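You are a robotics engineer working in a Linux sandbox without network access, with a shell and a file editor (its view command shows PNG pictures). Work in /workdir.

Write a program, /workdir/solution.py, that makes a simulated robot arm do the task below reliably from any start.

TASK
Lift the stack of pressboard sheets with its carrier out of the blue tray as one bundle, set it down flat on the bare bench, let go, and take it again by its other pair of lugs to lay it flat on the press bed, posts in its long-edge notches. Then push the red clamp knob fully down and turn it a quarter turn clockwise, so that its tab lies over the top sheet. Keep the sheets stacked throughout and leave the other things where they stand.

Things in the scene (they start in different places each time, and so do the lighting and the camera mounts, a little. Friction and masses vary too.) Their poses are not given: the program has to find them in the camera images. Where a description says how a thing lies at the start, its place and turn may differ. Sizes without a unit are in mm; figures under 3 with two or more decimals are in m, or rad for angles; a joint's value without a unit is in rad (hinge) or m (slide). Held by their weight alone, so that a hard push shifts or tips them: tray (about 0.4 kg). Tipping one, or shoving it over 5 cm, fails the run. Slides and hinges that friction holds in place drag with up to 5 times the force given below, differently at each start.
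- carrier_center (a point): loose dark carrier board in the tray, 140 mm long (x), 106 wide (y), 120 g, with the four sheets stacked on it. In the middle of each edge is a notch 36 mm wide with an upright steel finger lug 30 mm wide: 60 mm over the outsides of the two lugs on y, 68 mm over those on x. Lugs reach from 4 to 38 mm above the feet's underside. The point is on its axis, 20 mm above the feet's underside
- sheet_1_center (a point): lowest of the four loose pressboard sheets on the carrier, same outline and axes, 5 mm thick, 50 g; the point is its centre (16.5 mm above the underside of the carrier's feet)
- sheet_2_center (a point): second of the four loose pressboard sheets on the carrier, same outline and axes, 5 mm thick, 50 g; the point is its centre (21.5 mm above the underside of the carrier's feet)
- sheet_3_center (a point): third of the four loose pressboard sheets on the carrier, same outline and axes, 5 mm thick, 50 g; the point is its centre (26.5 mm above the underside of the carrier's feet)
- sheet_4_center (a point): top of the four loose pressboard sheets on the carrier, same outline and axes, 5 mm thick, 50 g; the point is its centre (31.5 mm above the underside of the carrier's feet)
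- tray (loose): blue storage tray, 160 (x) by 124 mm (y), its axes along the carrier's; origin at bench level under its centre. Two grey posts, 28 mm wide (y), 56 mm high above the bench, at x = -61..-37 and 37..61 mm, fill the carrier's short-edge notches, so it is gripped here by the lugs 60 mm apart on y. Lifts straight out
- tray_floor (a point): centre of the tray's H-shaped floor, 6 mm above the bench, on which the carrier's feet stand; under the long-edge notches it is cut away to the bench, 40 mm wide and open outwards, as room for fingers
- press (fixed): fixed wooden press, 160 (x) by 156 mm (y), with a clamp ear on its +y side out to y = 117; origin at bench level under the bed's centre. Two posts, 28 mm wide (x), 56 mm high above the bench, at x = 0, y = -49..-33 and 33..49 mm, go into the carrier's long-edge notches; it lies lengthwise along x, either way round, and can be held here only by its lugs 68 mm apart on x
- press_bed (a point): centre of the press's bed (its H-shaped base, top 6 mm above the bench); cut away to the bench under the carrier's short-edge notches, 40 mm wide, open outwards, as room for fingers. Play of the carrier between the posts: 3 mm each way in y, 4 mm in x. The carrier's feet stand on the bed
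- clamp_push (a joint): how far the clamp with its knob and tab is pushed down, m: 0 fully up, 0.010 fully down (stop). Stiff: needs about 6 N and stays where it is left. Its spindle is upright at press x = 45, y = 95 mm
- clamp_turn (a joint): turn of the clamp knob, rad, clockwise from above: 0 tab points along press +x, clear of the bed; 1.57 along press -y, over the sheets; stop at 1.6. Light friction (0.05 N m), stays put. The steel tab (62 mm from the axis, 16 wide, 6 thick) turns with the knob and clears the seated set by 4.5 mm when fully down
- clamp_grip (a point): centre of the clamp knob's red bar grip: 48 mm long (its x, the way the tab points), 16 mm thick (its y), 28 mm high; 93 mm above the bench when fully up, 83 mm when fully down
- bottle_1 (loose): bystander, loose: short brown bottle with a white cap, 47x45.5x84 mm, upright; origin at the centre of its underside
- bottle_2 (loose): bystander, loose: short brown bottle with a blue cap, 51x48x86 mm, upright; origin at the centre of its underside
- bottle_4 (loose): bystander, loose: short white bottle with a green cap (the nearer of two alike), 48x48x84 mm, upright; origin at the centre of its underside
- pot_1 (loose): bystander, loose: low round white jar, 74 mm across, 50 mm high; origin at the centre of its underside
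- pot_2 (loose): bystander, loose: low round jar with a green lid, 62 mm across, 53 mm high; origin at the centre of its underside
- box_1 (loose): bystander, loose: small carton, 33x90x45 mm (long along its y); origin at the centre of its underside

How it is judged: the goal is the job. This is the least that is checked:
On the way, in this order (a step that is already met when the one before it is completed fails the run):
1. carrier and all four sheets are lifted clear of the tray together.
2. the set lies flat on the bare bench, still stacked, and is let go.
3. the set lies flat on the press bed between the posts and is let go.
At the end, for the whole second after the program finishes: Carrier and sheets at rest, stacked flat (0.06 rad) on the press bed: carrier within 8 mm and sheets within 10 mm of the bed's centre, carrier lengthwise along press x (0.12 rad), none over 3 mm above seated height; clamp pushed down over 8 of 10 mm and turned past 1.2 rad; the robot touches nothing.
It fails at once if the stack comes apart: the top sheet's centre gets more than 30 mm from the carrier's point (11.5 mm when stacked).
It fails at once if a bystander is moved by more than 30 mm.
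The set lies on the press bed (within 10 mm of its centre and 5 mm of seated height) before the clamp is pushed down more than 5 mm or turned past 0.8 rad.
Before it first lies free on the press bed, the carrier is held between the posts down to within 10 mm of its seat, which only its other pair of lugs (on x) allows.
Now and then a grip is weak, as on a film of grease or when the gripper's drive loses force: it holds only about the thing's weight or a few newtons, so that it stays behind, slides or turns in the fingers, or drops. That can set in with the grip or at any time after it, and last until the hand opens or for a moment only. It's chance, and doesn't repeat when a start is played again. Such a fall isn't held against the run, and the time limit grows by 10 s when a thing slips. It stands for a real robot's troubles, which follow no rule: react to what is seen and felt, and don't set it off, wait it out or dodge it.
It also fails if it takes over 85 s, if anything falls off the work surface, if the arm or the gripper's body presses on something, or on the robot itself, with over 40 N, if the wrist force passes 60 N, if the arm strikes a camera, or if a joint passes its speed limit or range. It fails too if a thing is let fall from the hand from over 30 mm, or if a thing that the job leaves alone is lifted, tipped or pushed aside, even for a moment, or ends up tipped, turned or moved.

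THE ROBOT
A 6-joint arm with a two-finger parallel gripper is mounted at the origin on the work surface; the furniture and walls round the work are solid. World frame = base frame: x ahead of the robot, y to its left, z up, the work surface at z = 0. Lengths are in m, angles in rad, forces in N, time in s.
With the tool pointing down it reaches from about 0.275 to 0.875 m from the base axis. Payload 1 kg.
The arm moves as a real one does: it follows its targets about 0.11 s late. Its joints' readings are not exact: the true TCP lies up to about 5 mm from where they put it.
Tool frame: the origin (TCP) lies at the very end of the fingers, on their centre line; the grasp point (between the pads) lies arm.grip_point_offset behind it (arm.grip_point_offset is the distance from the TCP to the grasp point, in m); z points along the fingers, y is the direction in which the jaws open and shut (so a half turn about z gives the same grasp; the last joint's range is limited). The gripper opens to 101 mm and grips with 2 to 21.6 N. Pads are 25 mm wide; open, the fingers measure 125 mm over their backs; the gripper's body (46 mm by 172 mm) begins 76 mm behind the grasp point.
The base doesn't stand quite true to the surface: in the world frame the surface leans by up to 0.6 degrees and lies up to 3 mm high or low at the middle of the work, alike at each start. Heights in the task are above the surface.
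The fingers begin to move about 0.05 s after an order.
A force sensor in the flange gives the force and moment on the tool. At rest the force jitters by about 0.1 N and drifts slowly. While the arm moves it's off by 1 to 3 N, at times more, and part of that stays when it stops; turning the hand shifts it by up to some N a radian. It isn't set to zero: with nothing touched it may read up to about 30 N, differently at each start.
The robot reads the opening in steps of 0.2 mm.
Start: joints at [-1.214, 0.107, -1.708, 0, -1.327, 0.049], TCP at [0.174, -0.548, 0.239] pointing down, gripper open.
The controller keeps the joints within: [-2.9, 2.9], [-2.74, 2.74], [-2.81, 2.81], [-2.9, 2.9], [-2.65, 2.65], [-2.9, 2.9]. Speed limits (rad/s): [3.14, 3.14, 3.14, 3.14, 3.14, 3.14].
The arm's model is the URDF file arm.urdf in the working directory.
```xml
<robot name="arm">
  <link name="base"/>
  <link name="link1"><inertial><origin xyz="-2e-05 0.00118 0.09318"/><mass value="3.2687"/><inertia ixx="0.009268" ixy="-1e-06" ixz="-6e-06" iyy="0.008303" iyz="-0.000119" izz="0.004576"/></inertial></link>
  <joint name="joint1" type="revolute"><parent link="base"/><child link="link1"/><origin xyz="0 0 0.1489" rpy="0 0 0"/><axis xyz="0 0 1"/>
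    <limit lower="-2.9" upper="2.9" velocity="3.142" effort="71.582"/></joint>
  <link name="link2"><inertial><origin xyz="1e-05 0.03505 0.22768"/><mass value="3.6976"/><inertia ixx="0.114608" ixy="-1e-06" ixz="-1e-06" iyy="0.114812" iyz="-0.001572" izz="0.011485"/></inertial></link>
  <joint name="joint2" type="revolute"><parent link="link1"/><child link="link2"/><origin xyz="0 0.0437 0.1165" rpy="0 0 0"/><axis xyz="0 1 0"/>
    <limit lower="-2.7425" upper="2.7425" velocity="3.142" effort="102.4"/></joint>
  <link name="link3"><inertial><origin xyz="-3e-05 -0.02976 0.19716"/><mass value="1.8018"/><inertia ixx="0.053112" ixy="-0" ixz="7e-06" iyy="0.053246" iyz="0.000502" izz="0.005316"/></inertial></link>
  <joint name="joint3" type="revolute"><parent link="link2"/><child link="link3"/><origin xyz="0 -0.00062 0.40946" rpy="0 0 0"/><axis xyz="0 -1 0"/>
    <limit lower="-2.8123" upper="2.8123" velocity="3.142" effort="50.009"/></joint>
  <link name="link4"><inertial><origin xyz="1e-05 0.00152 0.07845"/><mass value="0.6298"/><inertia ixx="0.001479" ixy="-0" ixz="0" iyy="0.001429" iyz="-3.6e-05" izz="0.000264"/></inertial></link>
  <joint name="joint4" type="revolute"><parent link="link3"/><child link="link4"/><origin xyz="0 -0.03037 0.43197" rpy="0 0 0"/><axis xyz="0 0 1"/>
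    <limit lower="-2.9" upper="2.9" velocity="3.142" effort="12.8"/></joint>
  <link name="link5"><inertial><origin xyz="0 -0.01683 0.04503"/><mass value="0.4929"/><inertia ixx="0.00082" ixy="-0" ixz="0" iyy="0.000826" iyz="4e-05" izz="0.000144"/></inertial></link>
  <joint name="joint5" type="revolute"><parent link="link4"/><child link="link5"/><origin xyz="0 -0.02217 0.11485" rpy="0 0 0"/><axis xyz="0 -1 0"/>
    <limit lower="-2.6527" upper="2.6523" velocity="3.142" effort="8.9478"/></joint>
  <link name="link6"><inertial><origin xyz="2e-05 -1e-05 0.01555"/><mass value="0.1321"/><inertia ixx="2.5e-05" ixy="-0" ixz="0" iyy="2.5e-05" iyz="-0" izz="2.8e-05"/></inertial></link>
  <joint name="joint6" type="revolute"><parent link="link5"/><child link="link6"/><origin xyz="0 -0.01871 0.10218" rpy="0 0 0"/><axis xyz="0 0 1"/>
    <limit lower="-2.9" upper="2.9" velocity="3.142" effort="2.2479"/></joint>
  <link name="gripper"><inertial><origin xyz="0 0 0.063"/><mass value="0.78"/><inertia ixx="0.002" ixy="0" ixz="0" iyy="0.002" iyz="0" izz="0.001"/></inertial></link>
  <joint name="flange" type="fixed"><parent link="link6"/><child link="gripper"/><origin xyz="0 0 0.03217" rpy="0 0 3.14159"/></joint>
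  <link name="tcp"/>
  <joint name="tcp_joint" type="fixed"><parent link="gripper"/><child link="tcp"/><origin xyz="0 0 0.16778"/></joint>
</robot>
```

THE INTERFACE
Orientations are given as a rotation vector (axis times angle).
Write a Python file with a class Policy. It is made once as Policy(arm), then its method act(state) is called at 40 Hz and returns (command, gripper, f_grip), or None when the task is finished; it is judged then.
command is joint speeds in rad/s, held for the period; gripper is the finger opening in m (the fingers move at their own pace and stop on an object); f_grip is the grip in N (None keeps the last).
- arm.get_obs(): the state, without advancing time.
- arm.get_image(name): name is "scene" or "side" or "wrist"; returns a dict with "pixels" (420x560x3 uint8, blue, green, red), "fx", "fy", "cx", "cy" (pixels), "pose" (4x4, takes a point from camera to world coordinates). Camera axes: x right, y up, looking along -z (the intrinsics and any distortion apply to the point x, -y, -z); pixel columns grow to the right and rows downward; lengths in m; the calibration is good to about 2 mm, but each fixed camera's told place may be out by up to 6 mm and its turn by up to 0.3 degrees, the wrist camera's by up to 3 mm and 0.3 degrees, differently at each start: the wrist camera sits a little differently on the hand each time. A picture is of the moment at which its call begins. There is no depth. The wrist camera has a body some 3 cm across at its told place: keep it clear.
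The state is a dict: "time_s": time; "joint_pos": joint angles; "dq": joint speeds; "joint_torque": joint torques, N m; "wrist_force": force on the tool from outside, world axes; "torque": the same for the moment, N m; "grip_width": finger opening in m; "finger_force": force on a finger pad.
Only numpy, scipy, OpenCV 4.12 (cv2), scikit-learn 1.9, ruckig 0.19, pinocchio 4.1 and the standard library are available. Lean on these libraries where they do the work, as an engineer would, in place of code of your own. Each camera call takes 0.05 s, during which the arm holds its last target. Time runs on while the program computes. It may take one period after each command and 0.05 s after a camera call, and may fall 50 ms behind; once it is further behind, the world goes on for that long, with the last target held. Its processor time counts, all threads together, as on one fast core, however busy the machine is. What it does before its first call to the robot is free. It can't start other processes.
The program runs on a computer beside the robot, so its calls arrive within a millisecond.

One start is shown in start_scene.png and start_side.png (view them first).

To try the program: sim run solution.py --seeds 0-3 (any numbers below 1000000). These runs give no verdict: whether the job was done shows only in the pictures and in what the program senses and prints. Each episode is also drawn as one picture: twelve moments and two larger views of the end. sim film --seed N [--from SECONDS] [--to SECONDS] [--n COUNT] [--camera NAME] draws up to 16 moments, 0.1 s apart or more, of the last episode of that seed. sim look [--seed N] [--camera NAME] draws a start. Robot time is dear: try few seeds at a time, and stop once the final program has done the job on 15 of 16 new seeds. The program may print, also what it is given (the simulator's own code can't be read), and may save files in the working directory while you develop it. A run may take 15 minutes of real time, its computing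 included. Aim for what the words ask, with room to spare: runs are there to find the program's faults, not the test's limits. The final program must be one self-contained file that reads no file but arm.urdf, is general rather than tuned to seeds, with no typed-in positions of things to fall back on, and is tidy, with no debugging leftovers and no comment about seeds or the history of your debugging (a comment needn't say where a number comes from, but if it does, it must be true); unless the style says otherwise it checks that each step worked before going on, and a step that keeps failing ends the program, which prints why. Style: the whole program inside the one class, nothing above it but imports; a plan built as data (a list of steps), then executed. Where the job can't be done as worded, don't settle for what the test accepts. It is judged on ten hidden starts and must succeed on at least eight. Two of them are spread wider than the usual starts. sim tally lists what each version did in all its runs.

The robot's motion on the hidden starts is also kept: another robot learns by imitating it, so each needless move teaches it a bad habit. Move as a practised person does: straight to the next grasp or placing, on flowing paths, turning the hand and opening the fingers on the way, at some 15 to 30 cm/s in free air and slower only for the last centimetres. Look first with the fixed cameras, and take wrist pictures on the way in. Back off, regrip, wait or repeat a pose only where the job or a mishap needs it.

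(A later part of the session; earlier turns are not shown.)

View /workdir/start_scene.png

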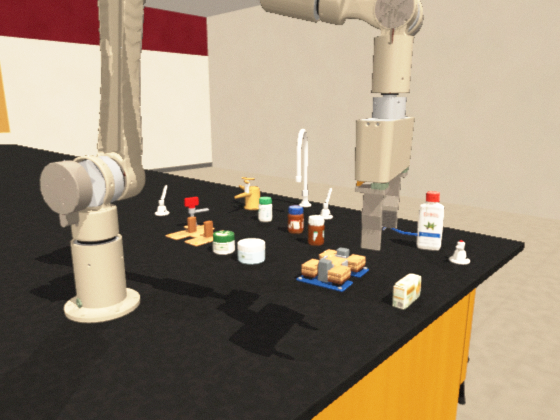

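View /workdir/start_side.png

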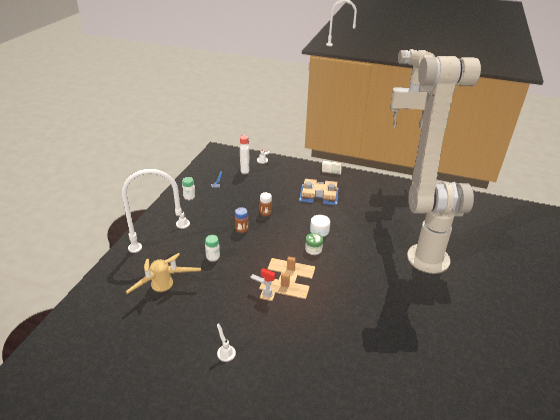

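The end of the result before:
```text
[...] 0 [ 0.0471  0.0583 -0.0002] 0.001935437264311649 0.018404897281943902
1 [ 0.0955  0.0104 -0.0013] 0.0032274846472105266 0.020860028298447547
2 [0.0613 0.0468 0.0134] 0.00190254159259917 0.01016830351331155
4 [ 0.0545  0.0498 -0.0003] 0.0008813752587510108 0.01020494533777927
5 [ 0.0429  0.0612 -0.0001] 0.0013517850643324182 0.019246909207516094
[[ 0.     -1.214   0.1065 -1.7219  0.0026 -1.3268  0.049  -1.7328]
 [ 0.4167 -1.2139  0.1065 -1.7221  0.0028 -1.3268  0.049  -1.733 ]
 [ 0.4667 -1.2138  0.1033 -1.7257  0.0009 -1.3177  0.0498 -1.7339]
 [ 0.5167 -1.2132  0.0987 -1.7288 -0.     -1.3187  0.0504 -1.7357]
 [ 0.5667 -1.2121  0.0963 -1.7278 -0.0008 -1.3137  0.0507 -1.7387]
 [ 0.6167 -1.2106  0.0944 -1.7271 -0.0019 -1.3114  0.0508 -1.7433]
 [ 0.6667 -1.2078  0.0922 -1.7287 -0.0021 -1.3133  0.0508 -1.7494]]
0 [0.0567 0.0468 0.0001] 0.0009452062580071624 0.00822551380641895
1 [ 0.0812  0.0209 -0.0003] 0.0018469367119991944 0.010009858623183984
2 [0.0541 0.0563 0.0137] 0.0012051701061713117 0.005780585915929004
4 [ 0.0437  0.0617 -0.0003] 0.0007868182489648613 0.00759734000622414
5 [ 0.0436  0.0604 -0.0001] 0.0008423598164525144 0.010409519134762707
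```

```bash
cd /workdir; cat > solution.py <<'E'
import cv2
import numpy as np
import pinocchio as pin
import ruckig
from scipy.ndimage import distance_transform_edt, map_coordinates
from scipy.optimize import least_squares
from scipy.spatial.transform import Rotation


class Policy:
    """Moves a stack of sheets from its tray to a press, regripping on the bench, and clamps it.

    Poses are 4x4 matrices. "The set" is the carrier with its sheets; its frame is on its axis at
    the feet's underside. The hand's frame is at the TCP with z up, y along the jaws and x towards
    the wrist camera. Steps are generators that yield once per control period.
    """

    class Mishap(Exception):
        """A step did not do what it should."""

    DT = 0.025
    LAG = 0.105                          # how late the arm follows its targets
    WRIST_RANGE = 2.75                   # usable range of the last joint
    GRIP = 21.6
    TRIES = 4
    SPAN = {"y": 0.060, "x": 0.068}      # width over each pair of lugs
    LUG_TURN = {"y": 0.0, "x": np.pi / 2}
    JAW_ROOM = 0.018                     # extra opening round a thing
    TIP_HEIGHT = 0.009                   # fingertips above the set's feet when gripping it
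    LUG_TOP = 0.038
    POST_TOP = 0.056
    FLOOR = 0.006                        # top of the tray's floor and of the press bed
    SET_RADIUS = 0.088
    TALLEST = 0.107                      # top of the knob, the tallest thing in the work area
    KNOB = (0.045, 0.095, 0.093)         # centre of the raised grip, in the press's frame
    STROKE = 0.010
    CELL = 0.005                         # cell of the bench maps
    MAP_X = np.arange(-0.10, 0.95, CELL)
    MAP_Y = np.arange(-0.75, 0.80, CELL)

    def __init__(self, arm):
        self.arm = arm
        self.robot = pin.buildModelFromUrdf("arm.urdf")
        self.robot_data = self.robot.createData()
        self.tcp = self.robot.getFrameId("tcp")
        self.build_shapes()
        self.state = None
        self.camera_shift = np.zeros(3)  # correction of the wrist camera's place, hand frame
        self.held = None                 # the set's pose in the hand
        self.span = None                 # width of what the fingers hold
        self.set_down_by_y = False       # the set lies where the y lugs centred it
        self.pressing = False
        # Each row: name, step, its arguments, and the recovery that picks the row to resume at.
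        self.plan = [
            ("find the tray and the press", self.survey, (), None),
            ("take the set by its y lugs", self.take_set, ("y",), self.recover_set),
            ("set it down on the bench", self.lay_on_bench, (), self.recover_set),
            ("take the set by its x lugs", self.take_set, ("x",), self.recover_set),
            ("lay it in the press", self.lay_in_press, (), self.recover_set),
            ("grip the knob", self.grip_knob, (), self.recover_knob),
            ("push the knob down", self.push_knob, (), self.recover_knob),
            ("turn the knob", self.turn_knob, (), self.recover_knob),
            ("let go of the knob", self.leave_knob, (), self.recover_knob),
        ]
        self.program = self.execute()

    def act(self, state):
        if self.state is None:
            self.start_servo(state)
        self.state = state
        try:
            next(self.program)
        except StopIteration:
            return None
        return self.servo(), self.opening, self.GRIP

    def execute(self):
        names = [row[0] for row in self.plan]
        failures = dict.fromkeys(names, 0)
        index = 0
        while index < len(self.plan):
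            name, step, arguments, recover = self.plan[index]
            try:
                yield from step(*arguments)
                index += 1
            except self.Mishap as why:
                failures[name] += 1
                print(f"{self.state['time_s']:.1f} s: could not {name}: {why}")
                try:
                    if failures[name] >= self.TRIES:
                        raise self.Mishap(f"'{name}' keeps failing: {why}")
                    if recover:
                        index = names.index((yield from recover()))
                except self.Mishap as reason:
                    print(f"Giving up: {reason}")
                    return
        print("The set lies in the press and is clamped.")

    # ------------------------------------------------------------------ steps

    def survey(self):
        """Find the set, the press and a bare spot with the fixed cameras."""
        yield
        views = [self.arm.get_image(name) for name in ("side", "scene")]
        self.set_pose = self.match(views, "tray")
        self.press_pose = self.match(views, "press")
        if self.set_pose is None or self.press_pose is None:
            raise self.Mishap("they are not both in the pictures")
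        self.set_pose[2, 3] = self.FLOOR
        self.tray_pose = self.set_pose.copy()
        self.heights = self.height_map(views)
        self.spot = self.bare_spot()

    def take_set(self, lugs):
        """Reach down to a pair of lugs, looking on the way in, and grip them."""
        grasp = self.pose(z=self.TIP_HEIGHT, yaw=self.LUG_TURN[lugs])
        self.opening = self.SPAN[lugs] + self.JAW_ROOM
        goal = self.nearer_way_round(self.set_pose @ grasp)
        grasp = np.linalg.inv(self.set_pose) @ goal
        if self.distance_to(goal) > 0.03:
            self.aim(goal)
            self.lift_to(self.TALLEST + 0.04)
            yield from self.until(lambda: self.way_left() < 0.05)
            self.look_at_set()
        hover = self.set_pose[2, 3] + self.LUG_TOP + 0.016
        if self.lies_at(self.tray_pose) or self.lies_at(self.press_pose):
            hover = max(hover, self.POST_TOP + 0.016)
        self.aim(self.set_pose @ grasp)
        self.lift_to(hover, 0.15)
        yield from self.until(lambda: self.way_left() < 0.008 and self.z < hover + 0.03)
        self.look_at_set()
        goal = self.set_pose @ grasp
        self.aim(goal)
        yield from self.until(lambda: self.way_left() < 0.002)
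        if (yield from self.lower(goal[2, 3], [(self.set_pose[2, 3] + self.LUG_TOP, 0.06)], 7.0, 0.09)):
            raise self.Mishap("the fingers met something on the way down")
        yield from self.close(self.SPAN[lugs])
        self.lugs = lugs
        self.held = np.linalg.inv(grasp)
        yield from self.lift_set()

    def lift_set(self):
        """Start to lift, and see that the set comes along."""
        start = self.hand()[2, 3]
        self.pick_height = start
        self.lift_to(self.z + self.POST_TOP + 0.02, 0.14)
        yield from self.until(lambda: self.hand()[2, 3] > start + 0.012)
        expected = self.held
        self.look_in_hand(self.wrist_view())
        if expected[2, 3] - self.held[2, 3] > 0.005:
            raise self.Mishap("the set slides in the fingers")
        self.camera_shift[1] -= self.held[1, 3]      # the jaws centre the set
        self.held[1, 3] = 0.0

    def lay_on_bench(self):
        here = self.hand_yaw()
        turns = [(self.yaw_of(self.press_pose) + k * np.pi + np.pi / 2 - quarter - here, quarter)
                 for k in (-1, 0) for quarter in (-np.pi / 2, np.pi / 2)]
        yaw = here + min(turns, key=lambda turn: abs(turn[0]))[0] / 2
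        goal = self.pose(*self.spot, 0.0, yaw)
        yield from self.carry(goal, 0.03)
        self.look_in_hand(self.wrist_view())
        self.aim(self.pose(*self.spot, 0.0, self.yaw_of(goal @ self.held)) @ np.linalg.inv(self.held))
        yield from self.seat(0.0, [], 0.008)
        self.set_down_by_y = self.lugs == "y"
        yield from self.release(self.LUG_TOP + 0.008)

    def lay_in_press(self):
        seat = self.pose(z=self.FLOOR)
        goal = self.nearer_way_round(self.press_pose @ seat @ np.linalg.inv(self.held))
        if (goal @ self.held)[:2, 0] @ self.press_pose[:2, 0] < 0:
            seat = seat @ self.pose(yaw=np.pi)

        def line_up():
            view = self.wrist_view()
            self.look_in_hand(view)
            self.look_at_press(view, self.hand(view) @ self.held)
            self.aim(self.press_pose @ seat @ np.linalg.inv(self.held))

        yield from self.carry(goal, 0.04)
        line_up()
        for _ in range(self.TRIES):
            yield from self.until(lambda: self.way_left() < 0.015)
            hover = self.press_pose[2, 3] + self.POST_TOP + 0.010 - self.held[2, 3]
            self.lift_to(hover, 0.12)
            yield from self.until(lambda: self.way_left() < 0.001 and abs(self.z - hover) < 0.006)
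            line_up()
            yield from self.until(lambda: self.way_left() < 0.0007)
            bench = self.press_pose[2, 3]
            try:
                yield from self.seat(bench + self.FLOOR, [(bench + self.POST_TOP - 0.004, 0.03)], 0.005)
                break
            except self.Mishap:
                if self.span is None:
                    raise
                print("The set caught on a post; lining it up again.")
        else:
            raise self.Mishap("the set does not go down between the posts")
        yield from self.release(self.POST_TOP + 0.005)
        self.knob_pose = self.press_pose @ self.pose(*self.KNOB)

    def grip_knob(self):
        grasp = self.pose(z=-0.003)
        top = self.press_pose[2, 3] + self.TALLEST
        to_turn = np.pi / 2 - self.knob_turn()
        goal = self.nearer_way_round(self.knob_pose @ grasp, -to_turn)
        grasp = np.linalg.inv(self.knob_pose) @ goal
        self.lift_to(top + 0.018)
        yield from self.until(lambda: self.z > top - 0.025)
        self.aim(goal)
        self.opening = 0.016 + 2 * self.JAW_ROOM
        yield from self.until(lambda: self.way_left() < 0.010)
        view = self.wrist_view()
        self.look_at_press(view, self.set_pose)
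        self.look_at_knob(view)
        goal = self.knob_pose @ grasp
        self.aim(goal)
        if (yield from self.lower(goal[2, 3], [], 7.0, 0.09)):
            raise self.Mishap("the fingers met something on the way down")
        yield from self.close(0.016)

    def push_knob(self):
        self.pressing = True
        start, rest = self.hand()[2, 3], self.state["wrist_force"][2]
        self.lift_to(self.z - 0.016, 0.015)
        yield from self.until(lambda: self.state["wrist_force"][2] - rest > 38 or self.z_left() < 1e-4)
        self.halt()
        yield from self.wait(0.3)

    def turn_knob(self):
        self.aim(self.pose(*self.flat[:2], 0.0, self.flat[2] - (1.55 - self.knob_turn())))
        yield from self.until(lambda: self.way_left() < 1e-4)
        yield from self.wait(self.LAG)
        self.knob_pose = self.press_pose @ self.pose(*self.KNOB[:2], self.KNOB[2] - self.STROKE, -1.55)

    def leave_knob(self):
        yield from self.open(0.016 + 2 * self.JAW_ROOM)
        top = self.press_pose[2, 3] + self.TALLEST
        self.lift_to(top + 0.03)
        yield from self.until(lambda: self.z_left() < 0.001)
        self.look_at_knob(self.wrist_view())
        if self.knob_turn() < 1.4:
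            raise self.Mishap("the tab is not over the sheets")

    # ------------------------------------------------------------------ recovery

    def recover_set(self):
        raise self.Mishap("no recovery")
        yield

    def recover_knob(self):
        raise self.Mishap("no recovery")
        yield

    # ------------------------------------------------------------------ moves

    def carry(self, goal, near):
        """Carry the set in one arc over whatever is in the way, until it is near the goal."""
        start, end = self.flat[:2].copy(), goal[:2, 3]
        length = np.linalg.norm(end - start)
        along = np.linspace(0.0, length, 40)
        cells = np.stack(np.meshgrid(self.MAP_X, self.MAP_Y, indexing="ij"), -1)[self.heights > 0]
        path = np.linspace(start, end, len(along))
        swept = np.linalg.norm(cells - path[:, None], axis=2) < self.SET_RADIUS + 0.005
        needed = (swept * self.heights[self.heights > 0]).max(1) + 0.022 - self.held[2, 3]
        needed = np.maximum(needed, 0.035 - self.held[2, 3])
        leave = (needed - 0.7 * along).max() - 0.012
        self.lift_to(needed.max())
        yield from self.until(lambda: self.z > leave)
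        self.aim(goal)
        while self.way_left() > near:
            done = length - np.linalg.norm(end - self.flat[:2])
            self.lift_to(needed[min(np.searchsorted(along, done - 0.01), len(along) - 1):].max())
            yield from self.wait(self.DT)

    def seat(self, level, gates, tolerance):
        """Lower the set until its feet are felt to stand at the given level."""
        feet = -self.held[2, 3]
        gates = [(height + feet, speed) for height, speed in gates + [(level, 0.02)]]
        touched = yield from self.lower(level + feet - 0.008, gates, 5.5, 0.10)
        if not touched:
            raise self.Mishap("nothing bears the set")
        self.set_pose = self.hand() @ self.held
        if self.set_pose[2, 3] > level + tolerance:
            raise self.Mishap("the set stands too high")

    def lower(self, bottom, gates, force, speed):
        """Go down, slowly round each (height, speed) gate. Stops and returns True on contact."""
        readings = []
        while self.hand()[2, 3] > bottom + 0.0015 or self.z > bottom + 0.0002:
            limit = speed
            for height, slow in gates:
                if self.z > height - 0.005:
                    limit = min(limit, slow + 5.0 * max(0.0, self.z - height - 0.005))
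            self.lift_to(bottom, limit)
            readings.append(self.state["wrist_force"][2])
            if readings[-1] - np.median(readings[:12]) > force:
                self.halt()
                return True
            yield from self.wait(self.DT)
        return False

    def close(self, span):
        self.opening = 0.0
        self.pressing = True
        deadline = self.state["time_s"] + 1.0
        widths = []
        while self.state["time_s"] < deadline:
            yield
            widths.append(self.state["grip_width"])
            if len(widths) > 5 and np.ptp(widths[-3:]) < 0.0003:
                break
        self.pressing = False
        if abs(widths[-1] - span) > 0.003:
            raise self.Mishap(f"the fingers closed to {widths[-1] * 1000:.0f} mm")
        self.span = widths[-1]

    def open(self, width):
        self.span = self.held = None
        self.opening = width
        yield from self.until(lambda: self.state["grip_width"] > width - 0.010)
        self.pressing = False

    def release(self, clear):
        """Let go of the set and rise until the fingertips are the given height above its feet."""
        yield from self.open(self.span + self.JAW_ROOM)
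        self.lift_to(self.set_pose[2, 3] + clear + 0.04)
        yield from self.until(lambda: self.z > self.set_pose[2, 3] + clear - 0.012)

    def until(self, condition):
        """Let the arm move on until the condition holds, watching the grip."""
        deadline = self.state["time_s"] + 8.0
        while not condition():
            if self.state["time_s"] > deadline:
                raise self.Mishap("a move did not finish")
            yield
            if self.span and abs(self.state["grip_width"] - self.span) > 0.004:
                self.span = None
                raise self.Mishap("the grip is lost")

    def wait(self, seconds):
        end = self.state["time_s"] + seconds - 1e-3
        yield from self.until(lambda: self.state["time_s"] > end)

    # ------------------------------------------------------------------ motion

    def start_servo(self, state):
        """The reference is two jerk-limited motions: x, y, yaw, pitch, roll, and the height."""
        self.state = state
        self.q = state["joint_pos"].copy()
        self.q_sent = self.q.copy()
        self.trim = np.zeros(6)
        self.history = []
        self.opening = state["grip_width"]
        hand = self.hand()
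        self.flat, self.z = self.coordinates(hand), hand[2, 3]
        self.glide, self.rise = [(ruckig.Ruckig(n, self.DT), ruckig.InputParameter(n), ruckig.OutputParameter(n))
                                 for n in (5, 1)]
        glide, rise = self.glide[1], self.rise[1]
        glide.current_position = glide.target_position = self.flat
        glide.synchronization = ruckig.Synchronization.Phase
        glide.max_velocity = [0.26, 0.26, 1.7, 0.6, 0.6]
        glide.max_acceleration = [0.7, 0.7, 6.0, 3.0, 3.0]
        glide.max_jerk = [4.0, 4.0, 40.0, 30.0, 30.0]
        rise.current_position = rise.target_position = [self.z]
        rise.max_velocity, rise.max_acceleration, rise.max_jerk = [0.2], [0.9], [10.0]

    def servo(self):
        """Advance the reference by one period and return the joint speeds that follow it."""
        for generator, given, output in (self.glide, self.rise):
            generator.update(given, output)
            output.pass_to_input(given)
        self.flat = np.array(self.glide[1].current_position)
        self.z = self.rise[1].current_position[0]
        x, y, *angles = self.flat
        turn = Rotation.from_euler("ZYX", angles).as_matrix() @ np.diag([1.0, -1.0, -1.0])
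        for _ in range(3):
            jacobian = pin.computeFrameJacobian(self.robot, self.robot_data, self.q, self.tcp, pin.LOCAL_WORLD_ALIGNED)
            tool = pin.updateFramePlacement(self.robot, self.robot_data, self.tcp)
            error = np.r_[[x, y, self.z] - tool.translation, pin.log3(turn @ tool.rotation.T)]
            self.q = self.q + np.linalg.solve(jacobian, error)
        # A slow integrator takes out the steady offset between targets and readings.
        now = self.state["time_s"]
        self.history = self.history[-11:] + [np.r_[now + self.DT / 2, self.q]]
        past = np.array(self.history)
        due = np.array([np.interp(now - self.LAG, past[:, 0], column) for column in past[:, 1:].T])
        if not self.pressing and now - past[0, 0] < 12 * self.DT:
            self.trim += 2.0 * self.DT * (due - self.state["joint_pos"]) / (1 + (self.state["dq"] / 0.3) ** 2)
        speeds = (self.q + self.trim - self.q_sent) / self.DT
        speeds /= max(1.0, np.abs(speeds).max() / 2.7)
        self.q_sent += speeds * self.DT
        return speeds

    def aim(self, goal):
        """Head for the goal's place and turn, whatever its height. Slight tilts are ignored."""
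        target = self.coordinates(goal)
        target[3:] *= np.abs(target[3:]) > 0.035
        self.glide[1].target_position = target

    def lift_to(self, height, speed=0.2):
        self.rise[1].target_position = [height]
        self.rise[1].max_velocity = [speed]

    def halt(self):
        """Stop going down at once, at the height the hand has reached."""
        rise = self.rise[1]
        self.z = self.hand()[2, 3]
        rise.current_position = rise.target_position = [self.z]
        rise.current_velocity = rise.current_acceleration = [0.0]
        self.pressing = True

    def way_left(self):
        """How far the set's rim has still to go sideways."""
        left = np.array(self.glide[1].target_position) - self.flat
        return max(np.linalg.norm(left[:2]), 0.06 * np.abs(left[2:]).max())

    def z_left(self):
        return abs(self.rise[1].target_position[0] - self.z)

    def distance_to(self, goal):
        return np.linalg.norm(goal[:2, 3] - self.flat[:2])

    def nearer_way_round(self, goal, then_turn=0.0):
        """Of a hand pose and its half turn, the nearer one that the last joint can do."""
        def cost(option):
            yaw = self.coordinates(option)[2]
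            wrist = yaw - np.arctan2(option[1, 3], option[0, 3])
            return abs(yaw - self.flat[2]) + 10 * (max(abs(wrist), abs(wrist + then_turn)) > self.WRIST_RANGE)
        return min(goal, goal @ self.pose(yaw=np.pi), key=cost)

    # ------------------------------------------------------------------ poses

    @staticmethod
    def pose(x=0.0, y=0.0, z=0.0, yaw=0.0):
        return pin.SE3(pin.rpy.rpyToMatrix(0.0, 0.0, yaw), np.array([x, y, z], float)).homogeneous

    @staticmethod
    def yaw_of(pose):
        return np.arctan2(pose[1, 0], pose[0, 0])

    @staticmethod
    def wrap(angle):
        return (angle + np.pi) % (2 * np.pi) - np.pi

    def coordinates(self, pose):
        """x, y, yaw, pitch and roll of a hand pose, the yaw within a half turn of its bearing."""
        yaw, pitch, roll = Rotation.from_matrix(pose[:3, :3]).as_euler("ZYX")
        bearing = np.arctan2(pose[1, 3], pose[0, 3])
        return np.array([pose[0, 3], pose[1, 3], bearing + self.wrap(yaw - bearing), pitch, roll])

    def hand(self, view=None):
        """The hand's pose now, or when the view was taken."""
        pin.framesForwardKinematics(self.robot, self.robot_data, (view or self.state)["joint_pos"])
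        return self.robot_data.oMf[self.tcp].homogeneous @ np.diag([1.0, -1.0, -1.0, 1.0])

    def hand_yaw(self):
        return self.flat[2]

    def lies_at(self, pose):
        return np.linalg.norm(self.set_pose[:2, 3] - pose[:2, 3]) < 0.10

    def knob_turn(self):
        return self.wrap(self.yaw_of(self.press_pose) - self.yaw_of(self.knob_pose))

    # ------------------------------------------------------------------ shapes

    def build_shapes(self):
        """Boxes (x0, x1, y0, y1, z0, z1), outline samples and search templates, from sizes in mm."""
        def boxes(*rows):
            return np.array(rows, float) / 1000

        def mirrored(rows, signs=((1, 1), (1, -1), (-1, 1), (-1, -1))):
            return [(*sorted((sx * r[0], sx * r[1])), *sorted((sy * r[2], sy * r[3])), *r[4:])
                    for r in rows for sx, sy in signs]

        def outline(sides, low, high, signs):
            """A side is (x0, y0, x1, y1, nx, ny). Rows: point if facing the camera, if not, normal."""
            rows = []
            for x0, y0, x1, y1, nx, ny in sides:
                count = max(2, round(np.hypot(x1 - x0, y1 - y0) / 4))
                for x, y in np.linspace((x0, y0), (x1, y1), count):
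                    rows += [[(sx * x, sy * y, low), (sx * x, sy * y, high), (1000 * sx * nx, 1000 * sy * ny, 0)]
                             for sx, sy in signs]
            return np.array(rows) / 1000

        four, two, one = ((1, 1), (1, -1), (-1, 1), (-1, -1)), ((1, 1), (-1, -1)), ((1, 1),)
        by_lugs = outline([(29, 2, 29, 11, 1, 0), (2, 25, 11, 25, 0, 1)], 38, 34, four)
        by_lugs[:, 0] += 0.001 * by_lugs[:, 2]       # seen from outside, the lug hides the sheet's edge
        self.shapes = {
            "set": dict(
                colour="wood",
                body=boxes(*mirrored([(18, 70, 18, 53, 14, 34)]), (-29, 29, -25, 25, 14, 34)),
                parts=boxes(*mirrored([(30, 34, -15, 15, 4, 33), (-15, 15, 26, 30, 4, 33)], two)),
                outline=np.r_[outline([(70, 21, 70, 50, 1, 0), (21, 53, 67, 53, 0, 1), (18, 33, 18, 50, -1, 0),
                                       (37, 18, 67, 18, 0, -1)], 14, 34, four), by_lugs]),
            "press": dict(
                colour="wood",
                body=boxes(*mirrored([(-80, 80, 20, 78, 0, 6), (-14, 14, 33, 49, 6, 56)], two),
                           (-28, 28, -20, 20, 0, 6), (23, 67, 78, 117, 0, 6)),
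                parts=boxes((29, 61, 79, 111, 6, 79), (19, 71, 85, 105, 77, 109), (45, 109, 85, 105, 42, 63)),
                outline=np.r_[outline([(80, 24, 80, 74, 1, 0), (33, 20, 76, 20, 0, -1)], 0, 6, four),
                              outline([(-76, -78, 76, -78, 0, -1), (-76, 78, 18, 78, 0, 1),
                                       (27, 117, 63, 117, 0, 1)], 0, 6, one)]),
            "knob": dict(
                colour="red",
                body=boxes((-24, 24, -8, 8, -14, 14)),
                parts=boxes((-12, 12, -12, 12, -22, -14)),
                outline=outline([(24, 1, 24, 4, 1, 0), (2, 8, 20, 8, 0, 1)], -14, 14, four)),
        }
        self.tray_posts = boxes(*mirrored([(37, 61, -14, 14, 6, 56)], two))
        tray_floor = boxes(*mirrored([(20, 80, -62, 62, 0, 6)], two))
        set_top, bed = self.shapes["set"]["body"], self.shapes["press"]["body"]
        # A layer: colour, its height, the boxes it fills, the boxes left out, weight.
        self.layers = {
            "tray": [("wood", 0.036, set_top, None, 1.0), ("blue", 0.006, tray_floor, set_top, 0.5)],
            "set": [("wood", 0.030, set_top, None, 1.0)],
            "press": [("wood", 0.005, bed, None, 1.0), ("red", 0.093, boxes((21, 69, 83, 107, 0, 0)), None, 0.6)],
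        }
        self.templates = {
            name: [(yaw, [self.template(filled, left_out, yaw) * weight for _, _, filled, left_out, weight in layers])
                   for yaw in np.radians(np.arange(0, 360 if name == "press" else 180, 9))]
            for name, layers in self.layers.items()}

    def template(self, filled, left_out, yaw):
        """Top view that rewards colour inside the boxes and penalises it just outside them."""
        axis = np.arange(-30, 31) * self.CELL
        gx, gy = np.meshgrid(axis, axis, indexing="ij")
        x, y = gx * np.cos(yaw) + gy * np.sin(yaw), gy * np.cos(yaw) - gx * np.sin(yaw)

        def mask(boxes):
            return np.any([(x > b[0]) & (x < b[1]) & (y > b[2]) & (y < b[3]) for b in boxes], axis=0)

        inside = mask(filled)
        border = ~inside & (distance_transform_edt(~inside) <= 4)
        if left_out is not None:
            inside &= ~mask(left_out)
        return (inside / inside.sum() - 0.7 * border / border.sum()).astype(np.float32)

    def finger_boxes(self, width):
        """The parts of the hand that the wrist camera sees, generously sized."""
        half = width / 2 - 0.002
        finger = [(-0.015, 0.015, half, half + 0.013, -0.001, 0.028), (-0.018, 0.018, half, half + 0.026, 0.028, 0.072),
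                  (-0.022, 0.022, half, half + 0.060, 0.066, 0.090)]
        other = [(x0, x1, -y1, -y0, z0, z1) for x0, x1, y0, y1, z0, z1 in finger]
        return np.array(finger + other + [(-0.025, 0.025, -0.09, 0.09, 0.085, 0.130)])

    # ------------------------------------------------------------------ vision

    @staticmethod
    def project(view, points):
        local = (points - view["pose"][:3, 3]) @ view["pose"][:3, :3]
        depth = np.maximum(-local[..., 2], 1e-3)
        return np.stack([view["cx"] + view["fx"] * local[..., 0] / depth,
                         view["cy"] - view["fy"] * local[..., 1] / depth], -1)

    @staticmethod
    def colour(view, name):
        """How strongly each pixel shows the named colour."""
        if name not in view:
            blue, green, red = cv2.split(view["pixels"].astype(np.float32))
            if name == "wood":
                view[name] = np.minimum(red - blue, 3 * (green - blue))
            elif name == "red":
                view[name] = red - 2 * green + np.minimum(green - blue, 0)
            else:
                view[name] = blue - red
        return view[name]

    def top_view(self, view, image, height, outside=0.0):
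        """The image as it falls on the bench map at the given height."""
        corners = np.array([[0, 0], [0, 100], [100, 100], [100, 0]], np.float32) + [len(self.MAP_Y) / 2 - 50, 60]
        points = np.c_[self.MAP_X[0] + corners[:, 1] * self.CELL, self.MAP_Y[0] + corners[:, 0] * self.CELL,
                       np.full(4, height)]
        warp = cv2.getPerspectiveTransform(np.float32(corners), np.float32(self.project(view, points)))
        return cv2.warpPerspective(image, warp, (len(self.MAP_Y), len(self.MAP_X)),
                                   flags=cv2.INTER_LINEAR | cv2.WARP_INVERSE_MAP, borderValue=outside)

    def match(self, views, name):
        """Rough pose of a thing on the bench, by template search in top views."""
        maps = [np.mean([self.top_view(view, np.clip((self.colour(view, colour) - 25) / 20, 0, 1), height)
                         for view in views], axis=0) for colour, height, *_ in self.layers[name]]
        reach = np.hypot(self.MAP_X[:, None], self.MAP_Y)
        rough = sum(cv2.filter2D(layer, -1, np.maximum(np.mean([t[i] for _, t in self.templates[name]], axis=0), 0))
                    for i, layer in enumerate(maps)) * (reach > 0.2) * (reach < 0.9)
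        maps = [np.pad(layer, 42) for layer in maps]
        best = (0.3, None)
        for _ in range(3):
            i, j = np.unravel_index(rough.argmax(), rough.shape)
            rough[max(i - 20, 0):i + 21, max(j - 20, 0):j + 21] = 0
            for yaw, templates in self.templates[name]:
                score = sum(cv2.matchTemplate(layer[i:i + 85, j:j + 85], template, cv2.TM_CCORR)
                            for layer, template in zip(maps, templates))
                _, top, _, (column, row) = cv2.minMaxLoc(score)
                if top > best[0]:
                    best = top, self.pose(self.MAP_X[i] + (row - 12) * self.CELL,
                                          self.MAP_Y[j] + (column - 12) * self.CELL, 0.0, yaw)
        return best[1]

    def height_map(self, views):
        """Upper bound on the height of things: the space in which no camera sees the dark bench."""
        masks = []
        for view in views:
            pixels = cv2.GaussianBlur(view["pixels"], (3, 3), 0).astype(np.float32)
            bright, dull = pixels.max(2), pixels.min(2)
            bench = np.median(self.top_view(view, bright, 0.0)[70:150, 70:230])
            masks.append(cv2.dilate(np.float32((bright > bench + 50) | (bright - dull > 32)), np.ones((5, 5))))
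        heights = np.zeros((len(self.MAP_X), len(self.MAP_Y)))
        standing = np.ones(heights.shape, bool)
        for height in np.arange(0.0, self.TALLEST, 0.01):
            for view, mask in zip(views, masks):
                standing &= self.top_view(view, mask, height, 1.0) > 0.5
            heights[standing] = min(height + 0.005, self.TALLEST)
            standing = cv2.dilate(np.uint8(standing), np.ones((5, 5))) > 0
        return heights

    def bare_spot(self):
        """The place with room for the set that makes the shortest way from tray to press."""
        room = distance_transform_edt(self.heights == 0) * self.CELL - self.SET_RADIUS
        cells = np.stack(np.meshgrid(self.MAP_X, self.MAP_Y, indexing="ij"), -1)
        reach = np.linalg.norm(cells, axis=2)
        allowed = (room > 0.012) & (reach > 0.30) & (reach < 0.75)
        cost = 5 * np.maximum(0.035 - room, 0)
        for end in (self.tray_pose[:2, 3], self.press_pose[:2, 3]):
            cost += np.linalg.norm(cells - end, axis=2)
            for share in (0.2, 0.4, 0.6):
                allowed &= np.linalg.norm(cells + share * (end - cells), axis=2) > 0.28
        if not allowed.any():
            raise self.Mishap("there is no bare spot on the bench")
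        return cells[allowed][cost[allowed].argmin()]

    def wrist_view(self):
        state = self.arm.get_obs()
        view = dict(self.arm.get_image("wrist"), joint_pos=state["joint_pos"])
        hand = self.hand(view)
        view["pose"] = self.pose(*hand[:3, :3] @ self.camera_shift) @ view["pose"]
        view["hidden_by"] = [(hand, self.finger_boxes(state["grip_width"]))]
        return view

    @staticmethod
    def blocked(eye, points, pose, boxes, beyond=False):
        """Which rays from the eye meet a box before their point (or, with beyond, anywhere)."""
        origin = (eye - pose[:3, 3]) @ pose[:3, :3]
        rays = ((points - eye) @ pose[:3, :3])[:, None] + 1e-12
        a, b = (boxes[:, ::2] - origin) / rays, (boxes[:, 1::2] - origin) / rays
        enter, leave = np.minimum(a, b).max(2), np.maximum(a, b).min(2)
        return ((enter < leave) & (leave > 0) & (beyond | (enter < 1))).any(1)

    def outline_in_view(self, view, shape, pose, hidden_by):
        """The shape's silhouette points that should be visible, and their normals in the picture."""
        eye, turn = view["pose"][:3, 3], pose[:3, :3]
        facing, away, normals = shape["outline"].transpose(1, 0, 2)
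        local = np.where((((eye - pose[:3, 3]) @ turn - away) * normals).sum(1)[:, None] > 0, facing, away)
        points, outward = local @ turn.T + pose[:3, 3], normals @ turn.T
        hidden = self.blocked(eye, points + 0.002 * outward, pose, shape["body"], beyond=True) & (local[:, 2] < 0.0339)
        for where, boxes in [(pose, shape["parts"])] + view["hidden_by"] + hidden_by:
            for side in (-0.002, 0.002):
                hidden |= self.blocked(eye, points + side * outward, where, boxes)
        pixels = self.project(view, points)
        tangent = self.project(view, points + 0.001 * np.cross(outward, turn[:, 2])) - pixels
        across = np.c_[tangent[:, 1], -tangent[:, 0]] / np.linalg.norm(tangent, axis=1)[:, None]
        across *= np.sign(((self.project(view, points + 0.001 * outward) - pixels) * across).sum(1))[:, None]
        height, width = view["pixels"].shape[:2]
        seen = ~hidden & (pixels > 4).all(1) & (pixels < [width - 5, height - 5]).all(1)
        return local[seen], pixels[seen], across[seen]

    @staticmethod
    def find_edges(image, pixels, across, reach):
        """Offset along each normal to where the colour ends, and whether it was found."""
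        steps = np.arange(-reach - 3, reach + 3.1, 0.5)
        line = pixels[:, None] + steps[:, None] * across[:, None]
        profile = map_coordinates(image, [line[..., 1], line[..., 0]], order=1, mode="nearest")
        fall = profile[:, 4:-8] - profile[:, 8:-4]
        inner, outer = profile[:, :-12], profile[:, 12:]
        score = np.clip(fall, 0, None) * ((inner > 30) & (outer < 0.5 * inner)) / (1 + (steps[6:-6] / reach) ** 2)
        rows, best = np.arange(len(pixels)), score.argmax(1)
        around = np.clip(best[:, None] + np.arange(-3, 4), 0, fall.shape[1] - 1)
        weights = np.clip(fall[rows[:, None], around] - 0.4 * fall[rows, best][:, None], 1e-6, None)
        return (steps[6:-6][around] * weights).sum(1) / weights.sum(1), score[rows, best] > 8

    def fit(self, view, name, guess, spread, hidden_by=(), reaches=(20, 10, 4, 3)):
        """Fit a shape's outline to the picture. Returns its pose and the share of it that agrees.

        The spread says how far the guess may be out: sideways, in height, in tilt and in yaw.
        """
        shape = self.shapes[name]
        sigma = np.array(spread)[[0, 0, 1, 2, 2, 3]]
        image = self.colour(view, shape["colour"])

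        def moved(change):
            change = change * sigma
            return pin.SE3(pin.exp3(change[3:]) @ guess[:3, :3], guess[:3, 3] + change[:3]).homogeneous

        def misses(change):
            pose = moved(change)
            return ((self.project(view, local @ pose[:3, :3].T + pose[:3, 3]) - edges) * across).sum(1)

        def residuals(change):
            miss = misses(change)
            return np.r_[miss / np.sqrt(1 + (5 * miss / reach) ** 2) / (0.4 * reach), change]

        change = np.zeros(6)
        for reach in reaches:
            local, pixels, across = self.outline_in_view(view, shape, moved(change), list(hidden_by))
            offsets, found = self.find_edges(image, pixels, across, reach)
            if found.sum() < 10:
                return guess, 0.0
            edges = (pixels + offsets[:, None] * across)[found]
            local, across = local[found], across[found]
            change = least_squares(residuals, change, method="lm", xtol=1e-3, ftol=1e-3, max_nfev=10).x
        return moved(change), (np.abs(misses(change)) < 1.5).sum() / len(found)

    def posts(self):
        return [(self.tray_pose, self.tray_posts), (self.press_pose, self.shapes["press"]["body"][2:4])]

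    def look_at_set(self):
        view = self.wrist_view()
        pose, share = self.fit(view, "set", self.set_pose, (0.02, 0.006, 0.008, 0.15), self.posts())
        if share < 0.5:
            raise self.Mishap("the set is not seen where it should be")
        if self.set_down_by_y:
            # The jaws centred the set along its y, so a difference there is the camera's.
            self.set_down_by_y = False
            hand, axis = self.hand(view), self.set_pose[:3, 1]
            error = (self.set_pose[:3, 3] - pose[:3, 3]) @ axis / (hand[:3, 0] @ axis)
            if abs(error) < 0.005:
                self.camera_shift[0] += error
                pose[:3, 3] += error * hand[:3, 0]
        if np.linalg.norm(self.set_pose[:3, 3] - self.tray_pose[:3, 3] ) < 0.02:
            self.tray_pose = pose @ self.pose(z=-self.FLOOR)
        self.set_pose = pose

    def look_in_hand(self, view):
        hand = self.hand(view)
        pose, share = self.fit(view, "set", hand @ self.held, (0.005, 0.008, 0.03, 0.02))
        if share < 0.4:
            raise self.Mishap("the set has shifted in the fingers")
        self.held = np.linalg.inv(hand) @ pose

    def look_at_press(self, view, set_pose):
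        covered = np.array([[-0.073, 0.073, -0.056, 0.056, 0.0, 0.038]])
        pose, share = self.fit(view, "press", self.press_pose, (0.02, 0.005, 0.006, 0.15), [(set_pose, covered)])
        if share < 0.5:
            raise self.Mishap("the press is not seen where it should be")
        self.press_pose = pose

    def look_at_knob(self, view):
        """The knob's place follows from the press's; the picture gives its turn."""
        guess = self.press_pose @ self.pose(*self.KNOB[:2], self.knob_height(), -self.knob_turn())
        pose, share = self.fit(view, "knob", guess, (0.002, 0.003, 0.002, 0.3), reaches=(10, 5, 3))
        if share < 0.4:
            raise self.Mishap("the knob is not seen where it should be")
        self.knob_pose = guess @ self.pose(yaw=self.wrap(self.yaw_of(pose) - self.yaw_of(guess)))

    def knob_height(self):
        return np.clip(self.knob_pose[2, 3] - self.press_pose[2, 3], self.KNOB[2] - self.STROKE, self.KNOB[2])
E
cat > dev/t1.py <<'E'
import sys,pickle,glob,cv2,numpy as np,time
sys.path.insert(0,'.');from solution import Policy
cv2.setNumThreads(1)
P=Policy(None);out=[]
for f in sorted(glob.glob('data/g*.pkl')):
    d=pickle.load(open(f,'rb'));v=[d['side'],d['scene']];t=time.process_time()
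    a=P.match(v,'tray');b=P.match(v,'press');t1=time.process_time();P.tray_pose=a;P.press_pose=b;P.heights=P.height_map(v);s=P.bare_spot()
    print(f,a[:2,3].round(3),round(P.yaw_of(a),2),b[:2,3].round(3),round(P.yaw_of(b),2),s,t1-t,time.process_time()-t1)
    im=P.top_view(v[0],v[0]['pixels'],0.0)//2; im[...,2]=np.maximum(im[...,2],(P.heights>0)*(80+P.heights*1600)); im=cv2.resize(im,None,fx=1.5,fy=1.5)
    px=lambda p:(int((p[1]-P.MAP_Y[0])*300),int((p[0]-P.MAP_X[0])*300))
    for T,n in((a,'set'),(b,'press')):
        for p in P.shapes[n]['outline'][:,1]: cv2.circle(im,px(T[:3,:3]@p+T[:3,3]),0,(0,255,0))
    cv2.circle(im,px(s),26,(255,255,0));out.append(im[::-1,::-1])
cv2.imwrite('pics/t1.png',np.vstack([np.hstack(out[i*4:i*4+4]) for i in range(4)]))
E
OMP_NUM_THREADS=1 python dev/t1.py
```

View /workdir/pics/t1.png

```text
data/g000.pkl [ 0.185 -0.625] 0.0 [0.4  0.16] -0.16 [ 0.27  -0.315] 2.6257870400000005 0.15424305999999888
data/g001.pkl [ 0.16  -0.625] 1.57 [0.485 0.195] -0.16 [ 0.265 -0.36 ] 1.3393266530000005 0.16809265900000092
data/g002.pkl [ 0.175 -0.64 ] 1.57 [ 0.515 -0.25 ] -0.31 [ 0.305 -0.405] 1.1405029679999998 0.10896961499999946
data/g003.pkl [0.465 0.385] 2.83 [ 0.48 -0.22] 0.16 [0.34  0.205] 1.1350871320000007 0.10981001499999898
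data/g004.pkl [ 0.185 -0.62 ] 0.0 [ 0.48 -0.38] -0.31 [ 0.165 -0.41 ] 1.1976595719999992 0.24749090799999962
data/g005.pkl [ 0.175 -0.625] 0.0 [0.54 0.23] -0.31 [ 0.295 -0.18 ] 1.0842122640000014 0.22936531799999926
data/g006.pkl [ 0.19 -0.63] 0.0 [0.52 0.22] 0.16 [ 0.245 -0.415] 1.0270142909999969 0.11726637499999981
data/g007.pkl [ 0.17  -0.625] 1.57 [ 0.505 -0.355] -0.16 [ 0.135 -0.41 ] 1.0645874489999976 0.0968482900000005
data/g008.pkl [ 0.155 -0.635] 1.57 [ 0.615 -0.345] -0.16 [ 0.245 -0.41 ] 1.0440175369999984 0.11951507399999883
data/g009.pkl [ 0.185 -0.62 ] 0.0 [0.455 0.255] 0.16 [ 0.29 -0.28] 1.1267463189999987 0.12302155900000145
data/g010.pkl [ 0.2   -0.625] 0.0 [ 0.535 -0.315] -0.16 [ 0.265 -0.415] 1.247605489999998 0.20457046599999984
data/g011.pkl [0.46  0.265] 2.98 [ 0.51 -0.29] 0.16 [ 0.31 -0.15] 1.1416342740000012 0.17394271899999936
data/g012.pkl [ 0.57 -0.36] 2.98 [0.49 0.21] -0.31 [ 0.525 -0.14 ] 1.081038006 0.1003434580000011
data/g013.pkl [ 0.46  -0.275] 2.83 [0.455 0.19 ] -0.31 [ 0.54  -0.075] 1.061182163999998 0.113028338000003
data/g014.pkl [ 0.165 -0.635] 1.57 [0.415 0.16 ] 0.16 [ 0.275 -0.285] 1.1209292150000003 0.24534712100000178
data/g015.pkl [ 0.39  -0.365] 2.36 [ 0.395 -0.36 ] -0.16 [ 0.17 -0.35] 1.2987831350000008 0.11048346599999803
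```

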